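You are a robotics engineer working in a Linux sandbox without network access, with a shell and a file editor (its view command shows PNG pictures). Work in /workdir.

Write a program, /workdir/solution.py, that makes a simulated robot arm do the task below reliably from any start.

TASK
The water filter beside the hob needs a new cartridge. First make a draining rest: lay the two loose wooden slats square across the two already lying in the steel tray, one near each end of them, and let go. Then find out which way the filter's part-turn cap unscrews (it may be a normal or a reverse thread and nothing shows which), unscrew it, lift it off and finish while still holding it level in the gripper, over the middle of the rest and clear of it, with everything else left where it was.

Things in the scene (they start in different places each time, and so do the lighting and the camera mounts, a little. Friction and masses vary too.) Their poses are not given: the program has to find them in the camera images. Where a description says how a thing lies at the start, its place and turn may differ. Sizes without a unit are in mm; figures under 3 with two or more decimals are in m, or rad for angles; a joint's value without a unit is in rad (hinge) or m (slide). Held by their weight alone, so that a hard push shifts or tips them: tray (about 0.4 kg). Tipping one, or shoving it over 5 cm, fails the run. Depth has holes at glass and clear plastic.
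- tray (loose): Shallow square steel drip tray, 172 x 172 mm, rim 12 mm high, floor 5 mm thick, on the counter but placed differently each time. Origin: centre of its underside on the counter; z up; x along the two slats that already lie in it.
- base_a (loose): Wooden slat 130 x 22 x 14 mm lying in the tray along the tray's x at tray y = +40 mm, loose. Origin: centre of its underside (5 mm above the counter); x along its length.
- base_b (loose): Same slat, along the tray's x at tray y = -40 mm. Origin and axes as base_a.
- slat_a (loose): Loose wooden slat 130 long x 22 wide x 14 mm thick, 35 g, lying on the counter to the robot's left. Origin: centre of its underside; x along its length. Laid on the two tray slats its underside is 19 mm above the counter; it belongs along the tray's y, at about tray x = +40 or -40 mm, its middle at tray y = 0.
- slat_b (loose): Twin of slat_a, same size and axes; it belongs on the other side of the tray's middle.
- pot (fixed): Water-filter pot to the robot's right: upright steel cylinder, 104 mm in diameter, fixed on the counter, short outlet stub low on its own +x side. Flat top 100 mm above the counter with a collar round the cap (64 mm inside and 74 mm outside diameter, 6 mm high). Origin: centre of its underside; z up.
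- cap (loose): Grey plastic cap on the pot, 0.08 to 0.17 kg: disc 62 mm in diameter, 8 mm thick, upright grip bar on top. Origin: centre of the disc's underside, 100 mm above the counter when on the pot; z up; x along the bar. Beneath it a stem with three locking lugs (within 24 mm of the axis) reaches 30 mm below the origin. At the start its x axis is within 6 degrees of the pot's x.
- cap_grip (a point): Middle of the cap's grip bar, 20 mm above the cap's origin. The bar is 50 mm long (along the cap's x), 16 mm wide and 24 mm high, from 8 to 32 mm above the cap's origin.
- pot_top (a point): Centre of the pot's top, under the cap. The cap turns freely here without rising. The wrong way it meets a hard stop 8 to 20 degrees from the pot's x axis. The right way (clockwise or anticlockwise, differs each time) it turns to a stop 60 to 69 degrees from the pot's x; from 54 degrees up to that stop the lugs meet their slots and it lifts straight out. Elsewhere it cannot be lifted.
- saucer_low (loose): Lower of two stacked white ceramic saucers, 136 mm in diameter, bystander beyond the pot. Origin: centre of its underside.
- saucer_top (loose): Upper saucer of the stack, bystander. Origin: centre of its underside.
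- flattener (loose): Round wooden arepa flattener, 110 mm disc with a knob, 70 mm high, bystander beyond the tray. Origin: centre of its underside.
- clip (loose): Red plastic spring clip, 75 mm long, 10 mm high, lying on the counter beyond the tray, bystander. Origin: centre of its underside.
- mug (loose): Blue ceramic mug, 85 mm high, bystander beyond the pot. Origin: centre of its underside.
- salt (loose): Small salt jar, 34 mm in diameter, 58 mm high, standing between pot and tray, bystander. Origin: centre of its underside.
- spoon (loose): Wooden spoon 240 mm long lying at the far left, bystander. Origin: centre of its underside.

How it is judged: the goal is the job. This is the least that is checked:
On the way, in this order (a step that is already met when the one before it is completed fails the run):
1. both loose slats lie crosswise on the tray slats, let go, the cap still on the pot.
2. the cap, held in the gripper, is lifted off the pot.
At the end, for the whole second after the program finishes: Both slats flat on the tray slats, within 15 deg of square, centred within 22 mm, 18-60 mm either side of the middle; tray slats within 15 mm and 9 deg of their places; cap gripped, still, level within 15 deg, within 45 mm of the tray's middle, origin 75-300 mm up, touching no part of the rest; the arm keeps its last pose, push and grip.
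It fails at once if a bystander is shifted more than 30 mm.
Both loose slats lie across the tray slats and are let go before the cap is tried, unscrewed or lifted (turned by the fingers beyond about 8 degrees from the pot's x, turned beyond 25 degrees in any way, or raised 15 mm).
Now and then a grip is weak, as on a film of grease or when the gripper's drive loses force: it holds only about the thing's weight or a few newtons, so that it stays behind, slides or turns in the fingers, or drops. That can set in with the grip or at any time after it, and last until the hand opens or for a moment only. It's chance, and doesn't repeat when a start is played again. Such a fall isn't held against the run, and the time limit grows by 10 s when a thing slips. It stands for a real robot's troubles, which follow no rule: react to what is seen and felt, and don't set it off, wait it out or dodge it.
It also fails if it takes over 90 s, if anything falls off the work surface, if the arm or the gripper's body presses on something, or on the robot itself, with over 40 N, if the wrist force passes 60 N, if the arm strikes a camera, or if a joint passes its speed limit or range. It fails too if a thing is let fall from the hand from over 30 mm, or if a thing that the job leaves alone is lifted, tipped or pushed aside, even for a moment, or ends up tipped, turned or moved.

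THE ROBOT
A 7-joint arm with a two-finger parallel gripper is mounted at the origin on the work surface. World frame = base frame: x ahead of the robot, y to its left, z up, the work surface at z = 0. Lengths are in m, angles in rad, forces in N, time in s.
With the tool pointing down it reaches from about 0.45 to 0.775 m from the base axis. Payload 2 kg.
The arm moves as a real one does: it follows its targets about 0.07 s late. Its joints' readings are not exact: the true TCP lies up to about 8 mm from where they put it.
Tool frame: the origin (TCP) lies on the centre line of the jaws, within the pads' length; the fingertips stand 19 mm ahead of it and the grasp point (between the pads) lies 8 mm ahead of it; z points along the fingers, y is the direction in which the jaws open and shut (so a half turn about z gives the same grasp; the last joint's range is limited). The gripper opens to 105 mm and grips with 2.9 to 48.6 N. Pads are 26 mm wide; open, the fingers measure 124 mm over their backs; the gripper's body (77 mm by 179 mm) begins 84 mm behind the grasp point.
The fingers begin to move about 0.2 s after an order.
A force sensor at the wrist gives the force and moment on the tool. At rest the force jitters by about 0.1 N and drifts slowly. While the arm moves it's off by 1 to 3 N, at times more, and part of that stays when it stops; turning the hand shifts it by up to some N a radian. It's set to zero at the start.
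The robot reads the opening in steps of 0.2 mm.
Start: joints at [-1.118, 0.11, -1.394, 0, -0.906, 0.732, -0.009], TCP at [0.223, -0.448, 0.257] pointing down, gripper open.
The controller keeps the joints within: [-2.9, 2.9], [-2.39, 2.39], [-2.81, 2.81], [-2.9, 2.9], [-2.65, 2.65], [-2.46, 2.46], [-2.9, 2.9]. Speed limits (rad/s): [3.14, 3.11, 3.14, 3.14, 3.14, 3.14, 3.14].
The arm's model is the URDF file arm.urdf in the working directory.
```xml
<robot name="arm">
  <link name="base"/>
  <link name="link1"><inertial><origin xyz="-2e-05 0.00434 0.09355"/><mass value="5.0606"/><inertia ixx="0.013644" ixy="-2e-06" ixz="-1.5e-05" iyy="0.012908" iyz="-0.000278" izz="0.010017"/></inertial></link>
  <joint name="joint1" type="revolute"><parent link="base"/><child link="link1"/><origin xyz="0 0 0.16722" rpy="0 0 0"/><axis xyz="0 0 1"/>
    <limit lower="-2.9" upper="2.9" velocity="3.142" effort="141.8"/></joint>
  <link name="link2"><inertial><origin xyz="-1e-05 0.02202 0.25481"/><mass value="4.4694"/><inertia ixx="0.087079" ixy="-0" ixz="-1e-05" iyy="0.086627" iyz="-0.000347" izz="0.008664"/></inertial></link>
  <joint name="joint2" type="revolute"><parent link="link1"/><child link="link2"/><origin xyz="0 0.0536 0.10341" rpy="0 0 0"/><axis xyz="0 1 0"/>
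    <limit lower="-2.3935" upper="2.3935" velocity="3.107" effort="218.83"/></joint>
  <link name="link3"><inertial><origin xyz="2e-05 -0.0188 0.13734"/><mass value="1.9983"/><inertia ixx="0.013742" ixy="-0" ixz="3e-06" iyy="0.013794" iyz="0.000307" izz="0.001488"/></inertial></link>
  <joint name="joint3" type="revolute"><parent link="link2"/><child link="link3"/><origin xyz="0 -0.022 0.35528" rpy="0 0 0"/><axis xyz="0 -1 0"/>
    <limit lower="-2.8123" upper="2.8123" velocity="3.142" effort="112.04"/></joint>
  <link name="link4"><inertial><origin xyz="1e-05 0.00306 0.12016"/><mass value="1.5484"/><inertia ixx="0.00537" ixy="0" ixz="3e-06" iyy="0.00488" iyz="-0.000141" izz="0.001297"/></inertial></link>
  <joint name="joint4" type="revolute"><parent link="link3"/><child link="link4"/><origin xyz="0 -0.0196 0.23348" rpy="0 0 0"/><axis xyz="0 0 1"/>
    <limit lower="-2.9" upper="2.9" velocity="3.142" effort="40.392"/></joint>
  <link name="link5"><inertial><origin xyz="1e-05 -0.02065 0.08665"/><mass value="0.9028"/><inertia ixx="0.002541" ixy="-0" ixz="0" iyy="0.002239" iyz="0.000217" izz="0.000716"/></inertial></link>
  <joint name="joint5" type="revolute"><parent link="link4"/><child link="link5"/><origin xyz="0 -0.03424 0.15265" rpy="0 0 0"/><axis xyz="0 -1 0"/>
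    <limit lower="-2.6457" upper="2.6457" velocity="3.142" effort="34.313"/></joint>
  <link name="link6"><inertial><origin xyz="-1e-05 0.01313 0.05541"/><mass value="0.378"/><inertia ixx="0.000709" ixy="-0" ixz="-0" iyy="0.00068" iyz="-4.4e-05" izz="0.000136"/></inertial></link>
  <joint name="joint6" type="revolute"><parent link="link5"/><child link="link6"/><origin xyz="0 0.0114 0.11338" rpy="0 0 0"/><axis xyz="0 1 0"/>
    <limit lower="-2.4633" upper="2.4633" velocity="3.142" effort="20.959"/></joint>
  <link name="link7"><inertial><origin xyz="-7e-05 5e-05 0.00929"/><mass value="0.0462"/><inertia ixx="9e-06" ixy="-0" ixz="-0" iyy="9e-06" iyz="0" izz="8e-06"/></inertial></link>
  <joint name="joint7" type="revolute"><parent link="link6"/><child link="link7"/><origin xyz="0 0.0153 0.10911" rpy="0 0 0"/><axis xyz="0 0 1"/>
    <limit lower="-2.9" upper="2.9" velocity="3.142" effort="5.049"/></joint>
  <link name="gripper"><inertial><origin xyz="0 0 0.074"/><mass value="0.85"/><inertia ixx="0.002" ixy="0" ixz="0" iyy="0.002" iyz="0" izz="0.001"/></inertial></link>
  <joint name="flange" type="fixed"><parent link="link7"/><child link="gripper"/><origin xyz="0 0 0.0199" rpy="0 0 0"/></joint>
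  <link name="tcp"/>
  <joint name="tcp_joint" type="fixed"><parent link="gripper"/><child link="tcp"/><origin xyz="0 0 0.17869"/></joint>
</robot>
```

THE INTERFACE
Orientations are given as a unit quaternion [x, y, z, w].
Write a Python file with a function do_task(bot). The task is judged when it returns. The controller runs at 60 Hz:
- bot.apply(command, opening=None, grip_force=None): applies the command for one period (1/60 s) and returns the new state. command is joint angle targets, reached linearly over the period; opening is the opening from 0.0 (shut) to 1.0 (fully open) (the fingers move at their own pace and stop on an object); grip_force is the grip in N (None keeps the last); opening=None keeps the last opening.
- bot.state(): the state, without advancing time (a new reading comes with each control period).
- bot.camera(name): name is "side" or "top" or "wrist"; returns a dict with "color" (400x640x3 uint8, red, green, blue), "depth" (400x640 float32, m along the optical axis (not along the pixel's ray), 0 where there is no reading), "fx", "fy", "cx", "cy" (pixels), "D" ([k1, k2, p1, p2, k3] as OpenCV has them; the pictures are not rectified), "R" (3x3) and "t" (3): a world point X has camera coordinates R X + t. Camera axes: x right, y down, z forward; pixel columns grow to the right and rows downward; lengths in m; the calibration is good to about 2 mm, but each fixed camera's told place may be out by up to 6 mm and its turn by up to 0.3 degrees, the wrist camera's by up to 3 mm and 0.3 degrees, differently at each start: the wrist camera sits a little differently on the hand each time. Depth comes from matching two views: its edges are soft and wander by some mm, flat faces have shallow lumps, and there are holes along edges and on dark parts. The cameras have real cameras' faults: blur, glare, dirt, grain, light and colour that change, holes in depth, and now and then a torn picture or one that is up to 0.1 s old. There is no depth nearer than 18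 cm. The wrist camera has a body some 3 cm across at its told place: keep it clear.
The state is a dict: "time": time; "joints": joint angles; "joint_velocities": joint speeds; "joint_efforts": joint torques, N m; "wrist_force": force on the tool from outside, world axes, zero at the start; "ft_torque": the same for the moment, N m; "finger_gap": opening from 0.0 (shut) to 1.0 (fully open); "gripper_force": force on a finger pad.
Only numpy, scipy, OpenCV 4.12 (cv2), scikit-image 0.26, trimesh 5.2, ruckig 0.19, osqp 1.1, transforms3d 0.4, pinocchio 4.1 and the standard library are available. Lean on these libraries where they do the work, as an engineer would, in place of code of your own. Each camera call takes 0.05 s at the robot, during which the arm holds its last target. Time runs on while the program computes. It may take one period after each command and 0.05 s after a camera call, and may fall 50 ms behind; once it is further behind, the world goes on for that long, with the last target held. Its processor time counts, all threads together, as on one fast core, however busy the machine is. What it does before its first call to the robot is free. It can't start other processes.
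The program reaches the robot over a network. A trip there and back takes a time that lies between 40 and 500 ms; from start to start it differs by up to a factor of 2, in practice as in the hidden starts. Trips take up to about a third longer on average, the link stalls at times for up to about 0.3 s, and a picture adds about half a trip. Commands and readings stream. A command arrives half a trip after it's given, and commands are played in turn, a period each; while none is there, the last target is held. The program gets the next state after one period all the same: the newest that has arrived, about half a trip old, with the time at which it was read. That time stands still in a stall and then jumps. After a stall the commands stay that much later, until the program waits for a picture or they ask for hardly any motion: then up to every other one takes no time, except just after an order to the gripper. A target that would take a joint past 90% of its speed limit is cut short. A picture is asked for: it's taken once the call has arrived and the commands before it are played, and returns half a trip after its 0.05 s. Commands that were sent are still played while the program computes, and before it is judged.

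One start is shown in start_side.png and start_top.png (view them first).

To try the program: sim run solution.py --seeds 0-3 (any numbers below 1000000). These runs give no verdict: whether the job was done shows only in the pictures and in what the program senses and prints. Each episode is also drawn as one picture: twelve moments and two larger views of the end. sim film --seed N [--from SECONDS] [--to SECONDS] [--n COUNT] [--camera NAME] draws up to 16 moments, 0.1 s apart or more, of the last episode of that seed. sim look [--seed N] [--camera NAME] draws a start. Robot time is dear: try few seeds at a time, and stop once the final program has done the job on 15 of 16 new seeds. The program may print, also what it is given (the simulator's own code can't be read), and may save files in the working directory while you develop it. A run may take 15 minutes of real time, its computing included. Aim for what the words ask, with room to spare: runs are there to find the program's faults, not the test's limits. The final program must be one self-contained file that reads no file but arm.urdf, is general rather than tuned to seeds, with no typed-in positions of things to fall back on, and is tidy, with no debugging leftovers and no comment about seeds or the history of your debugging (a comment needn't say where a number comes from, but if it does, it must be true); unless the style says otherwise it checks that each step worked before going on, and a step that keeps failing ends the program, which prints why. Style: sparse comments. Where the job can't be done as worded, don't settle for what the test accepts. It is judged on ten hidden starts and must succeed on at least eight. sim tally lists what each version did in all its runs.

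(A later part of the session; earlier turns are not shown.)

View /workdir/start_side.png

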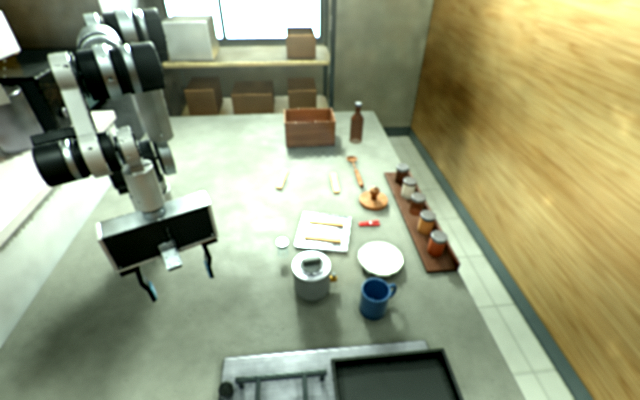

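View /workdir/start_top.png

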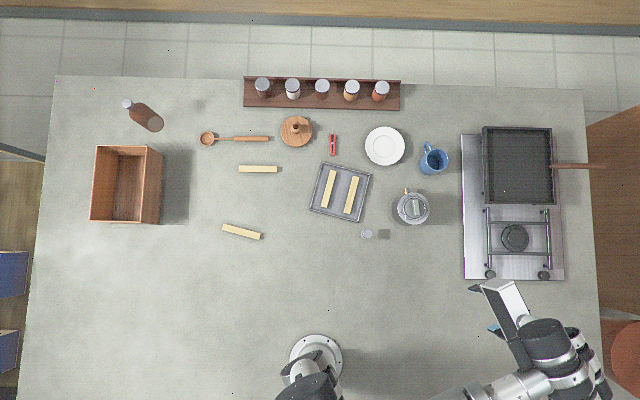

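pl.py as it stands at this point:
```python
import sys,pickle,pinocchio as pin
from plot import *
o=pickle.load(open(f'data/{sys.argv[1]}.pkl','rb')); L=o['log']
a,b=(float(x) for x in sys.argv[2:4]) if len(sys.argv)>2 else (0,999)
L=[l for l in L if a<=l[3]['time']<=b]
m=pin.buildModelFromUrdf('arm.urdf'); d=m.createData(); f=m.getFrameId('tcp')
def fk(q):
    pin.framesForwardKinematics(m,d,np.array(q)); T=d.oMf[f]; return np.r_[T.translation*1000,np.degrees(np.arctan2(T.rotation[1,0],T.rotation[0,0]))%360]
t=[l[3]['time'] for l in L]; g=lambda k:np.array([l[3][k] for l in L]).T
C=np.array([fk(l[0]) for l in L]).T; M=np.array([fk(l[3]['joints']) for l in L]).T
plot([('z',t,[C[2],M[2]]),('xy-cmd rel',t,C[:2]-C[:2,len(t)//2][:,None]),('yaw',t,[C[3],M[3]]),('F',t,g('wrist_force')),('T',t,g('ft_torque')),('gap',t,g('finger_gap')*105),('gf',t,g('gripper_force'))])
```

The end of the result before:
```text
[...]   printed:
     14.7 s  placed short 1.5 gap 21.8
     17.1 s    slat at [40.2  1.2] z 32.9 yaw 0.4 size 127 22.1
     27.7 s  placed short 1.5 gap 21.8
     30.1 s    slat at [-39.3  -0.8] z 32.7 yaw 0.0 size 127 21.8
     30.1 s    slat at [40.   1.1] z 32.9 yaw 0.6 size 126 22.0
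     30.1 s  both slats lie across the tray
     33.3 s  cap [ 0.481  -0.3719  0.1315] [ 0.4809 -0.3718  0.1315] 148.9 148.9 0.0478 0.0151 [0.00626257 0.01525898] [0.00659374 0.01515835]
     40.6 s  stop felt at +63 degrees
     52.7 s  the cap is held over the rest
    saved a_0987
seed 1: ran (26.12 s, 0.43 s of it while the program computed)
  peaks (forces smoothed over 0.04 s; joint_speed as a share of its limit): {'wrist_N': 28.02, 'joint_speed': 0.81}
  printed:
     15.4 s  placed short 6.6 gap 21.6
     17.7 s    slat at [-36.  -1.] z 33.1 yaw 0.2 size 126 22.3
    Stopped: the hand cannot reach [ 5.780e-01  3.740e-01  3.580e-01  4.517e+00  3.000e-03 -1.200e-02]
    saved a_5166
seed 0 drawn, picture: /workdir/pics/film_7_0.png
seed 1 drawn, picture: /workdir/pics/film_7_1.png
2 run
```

```bash
cd /workdir; python pl.py a_0987 33 54; cp m.png m1.png; python pl.py a_5166 8 27
```

View /workdir/m1.png

View /workdir/m.png

View /workdir/pics/film_7_0.png

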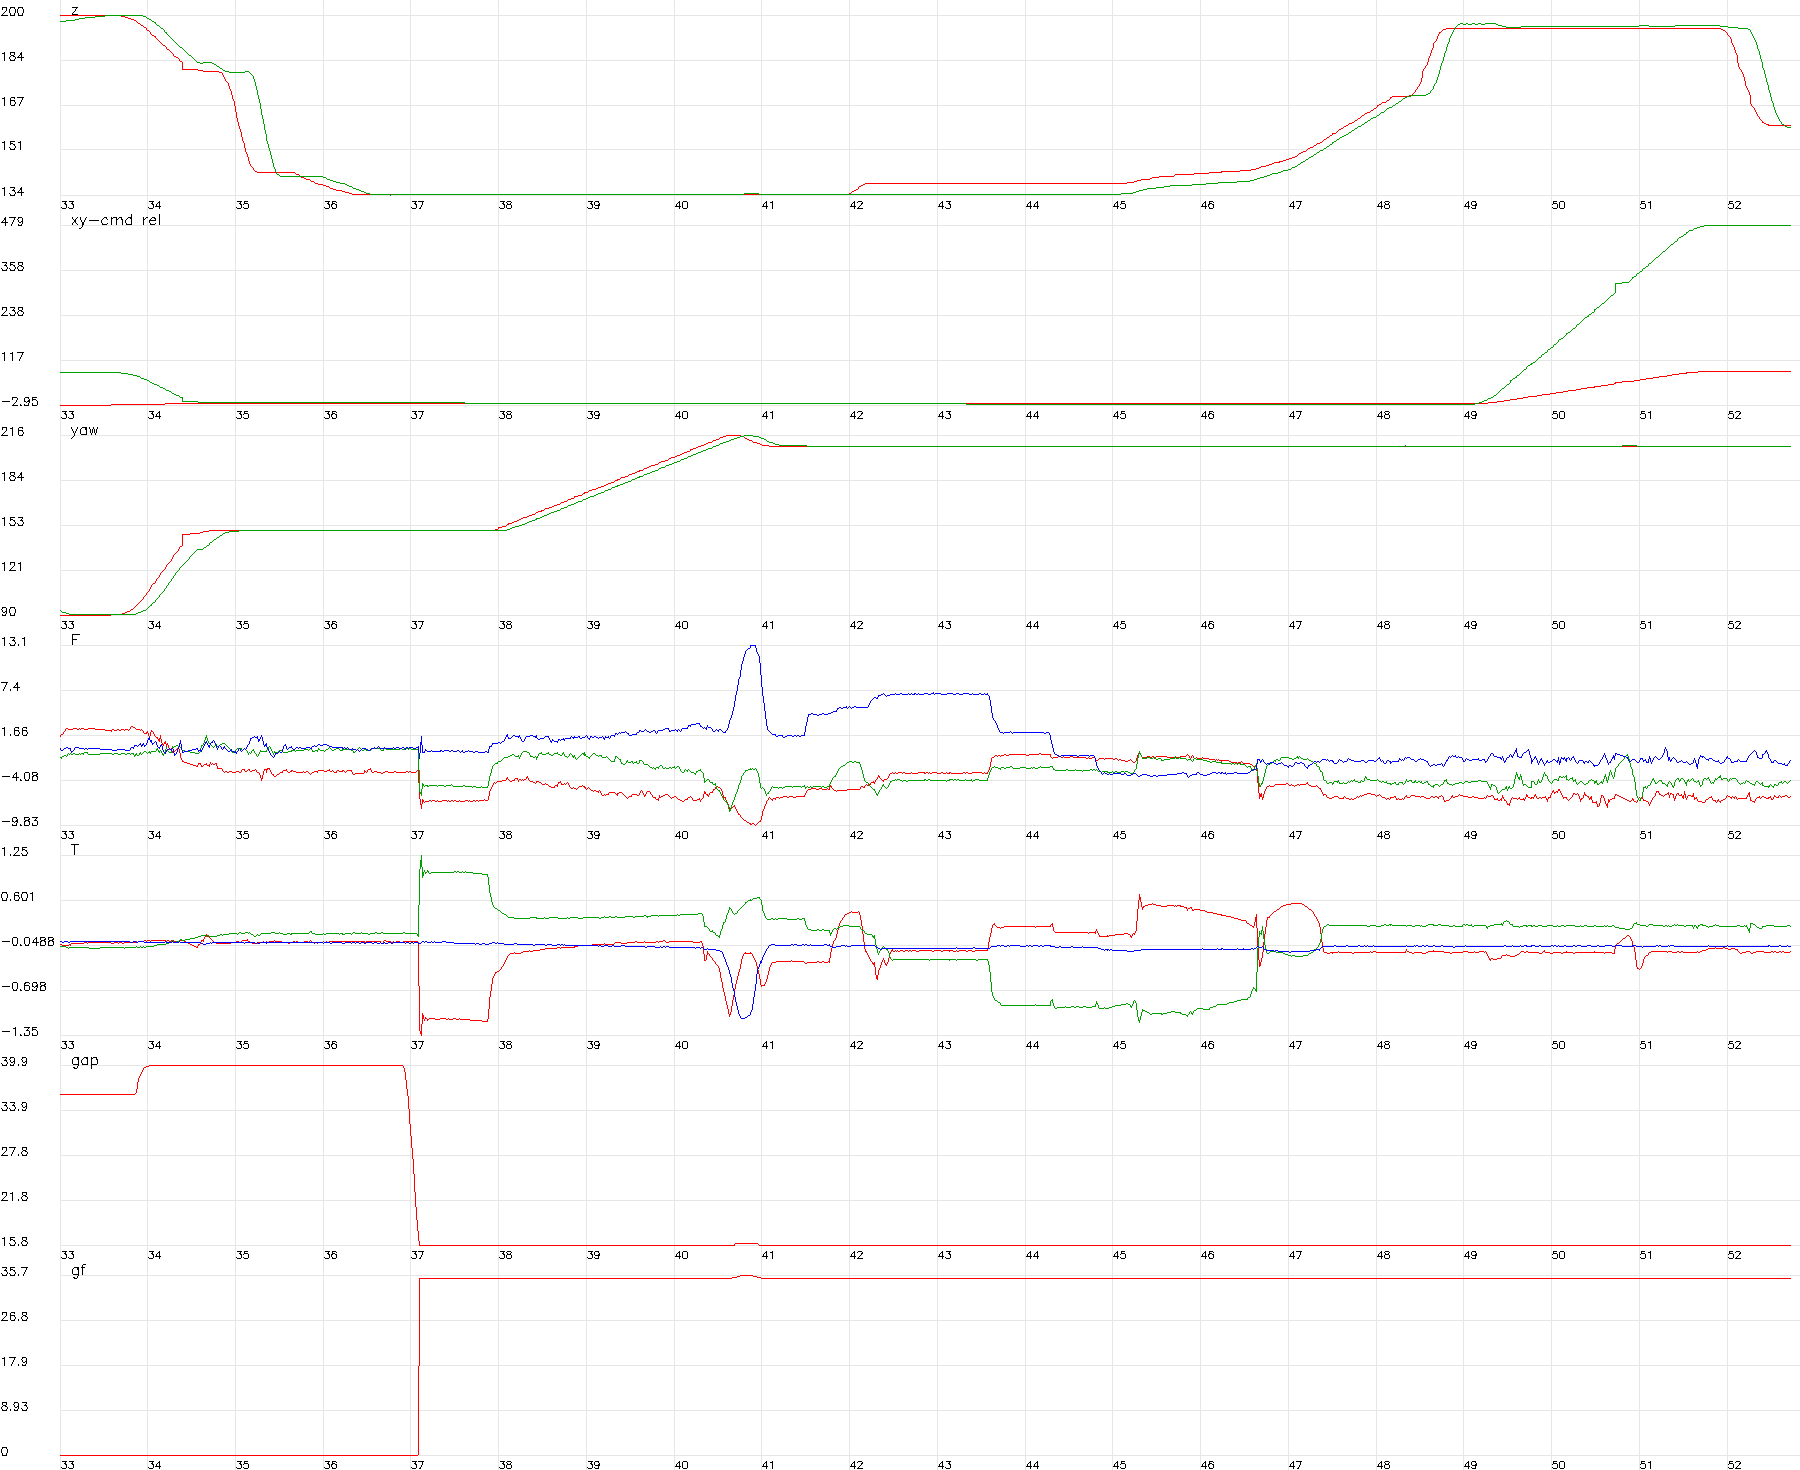

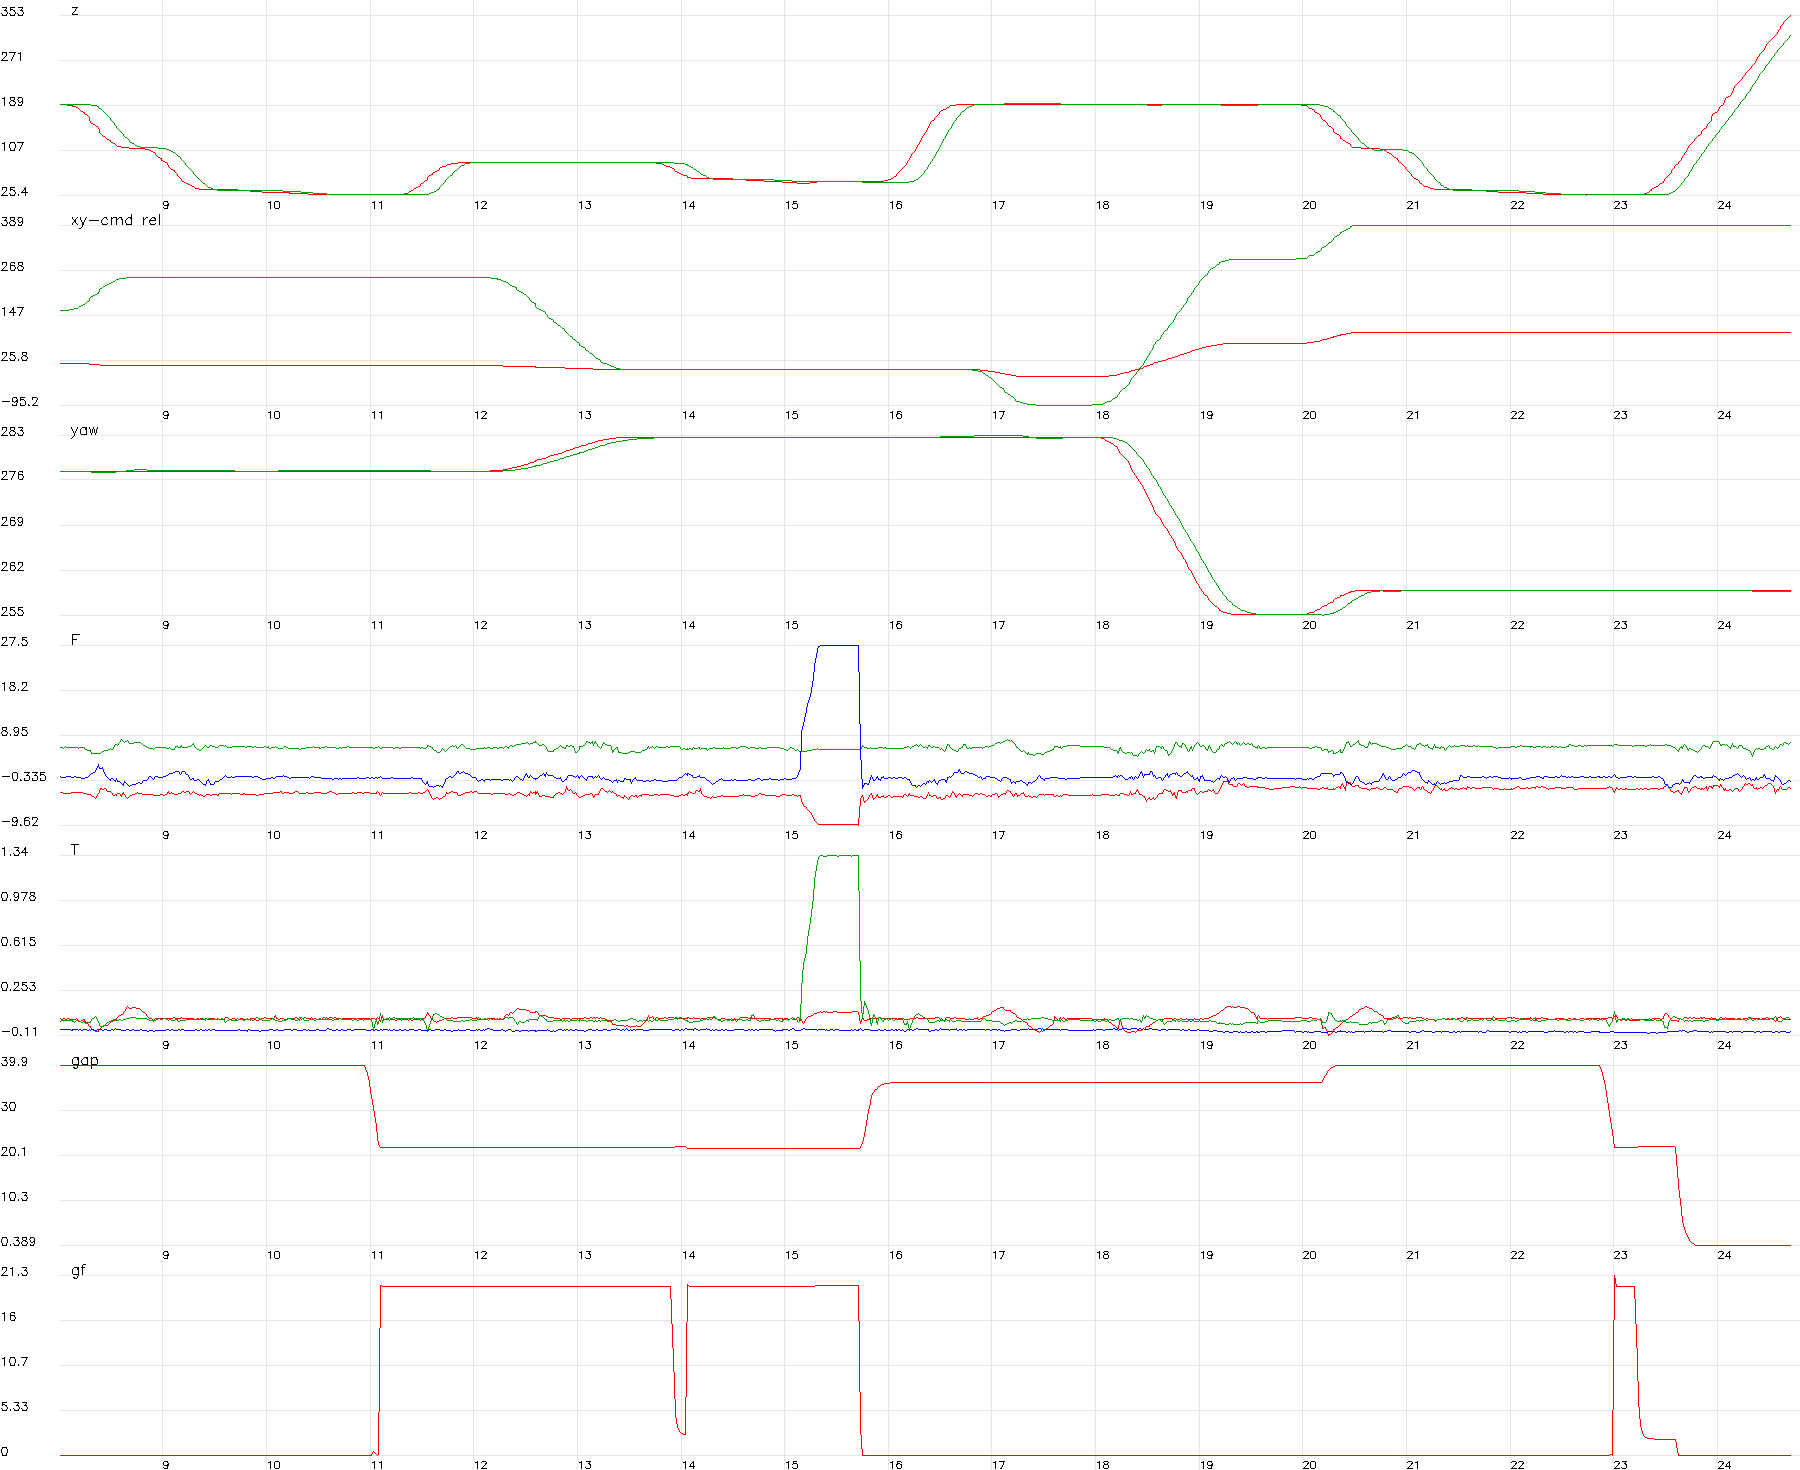

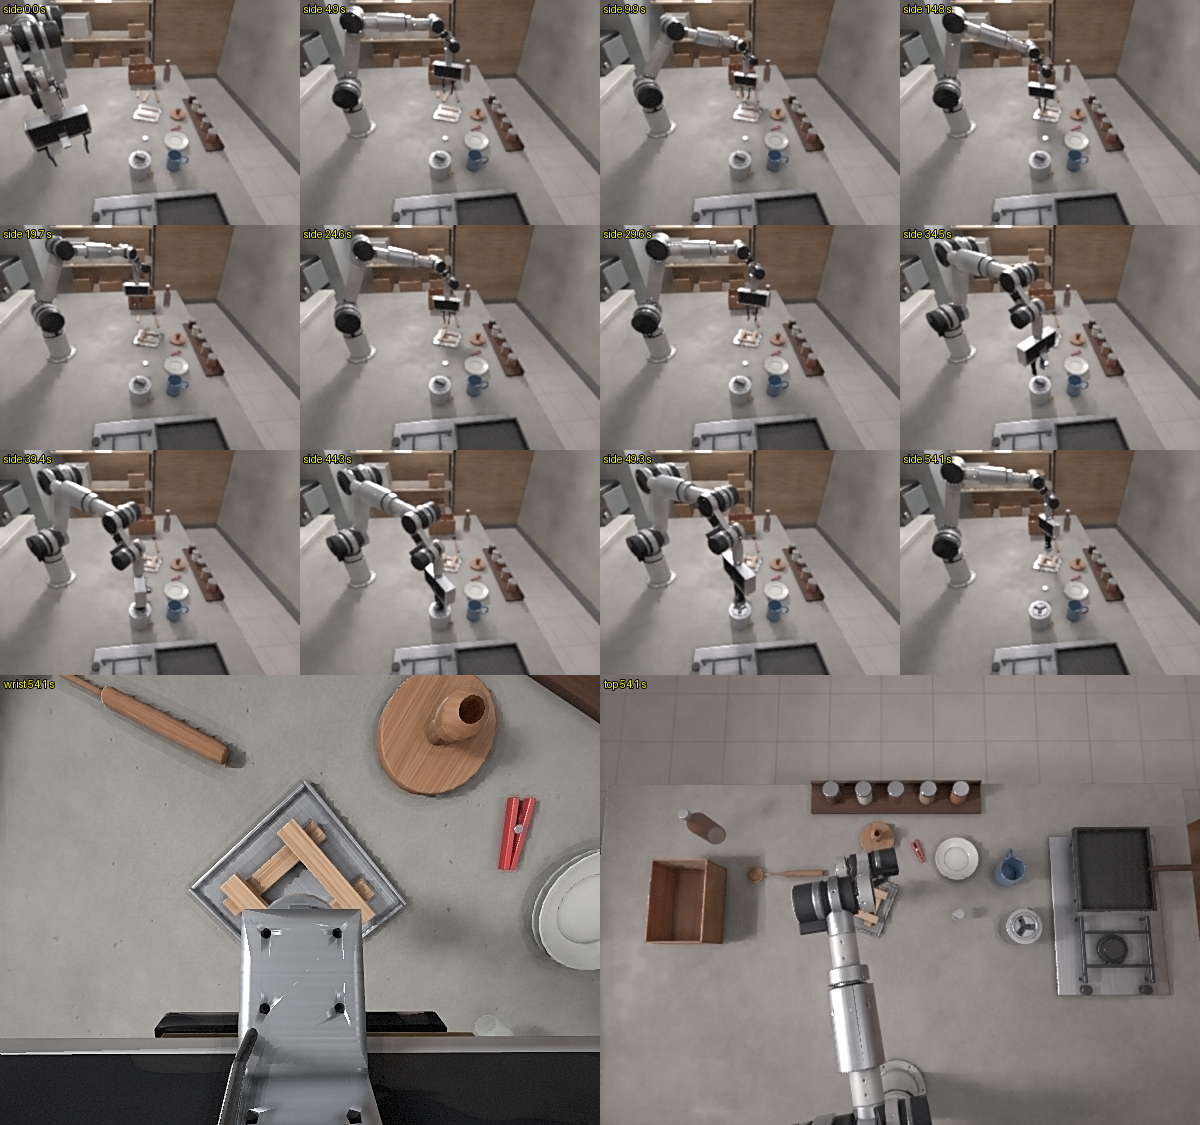

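```bash
cd /workdir; cat > pj.py <<'E'
exec(open('pl.py').read().split('plot([')[0])
Q=np.array([l[0] for l in L]).T; E=(Q-g('joints'))*1000; U=g('joint_efforts'); U=U-U[:,:1]
plot([('xyz cmd',t,C[:3]-M[:3,:1]),('xyz meas',t,M[:3]-M[:3,:1]),('err 1-3 mrad',t,E[:3].clip(-10,10)),('err 4-6',t,E[3:6].clip(-10,10)),('eff1-3',t,U[:3]),('eff4-6',t,U[3:6]),('F',t,g('wrist_force'))])
E
python pj.py a_0987 35.6 47.3; cp m.png m1.png;  python pj.py a_5166 14.2 16.0
```

View /workdir/m1.png

View /workdir/m.png

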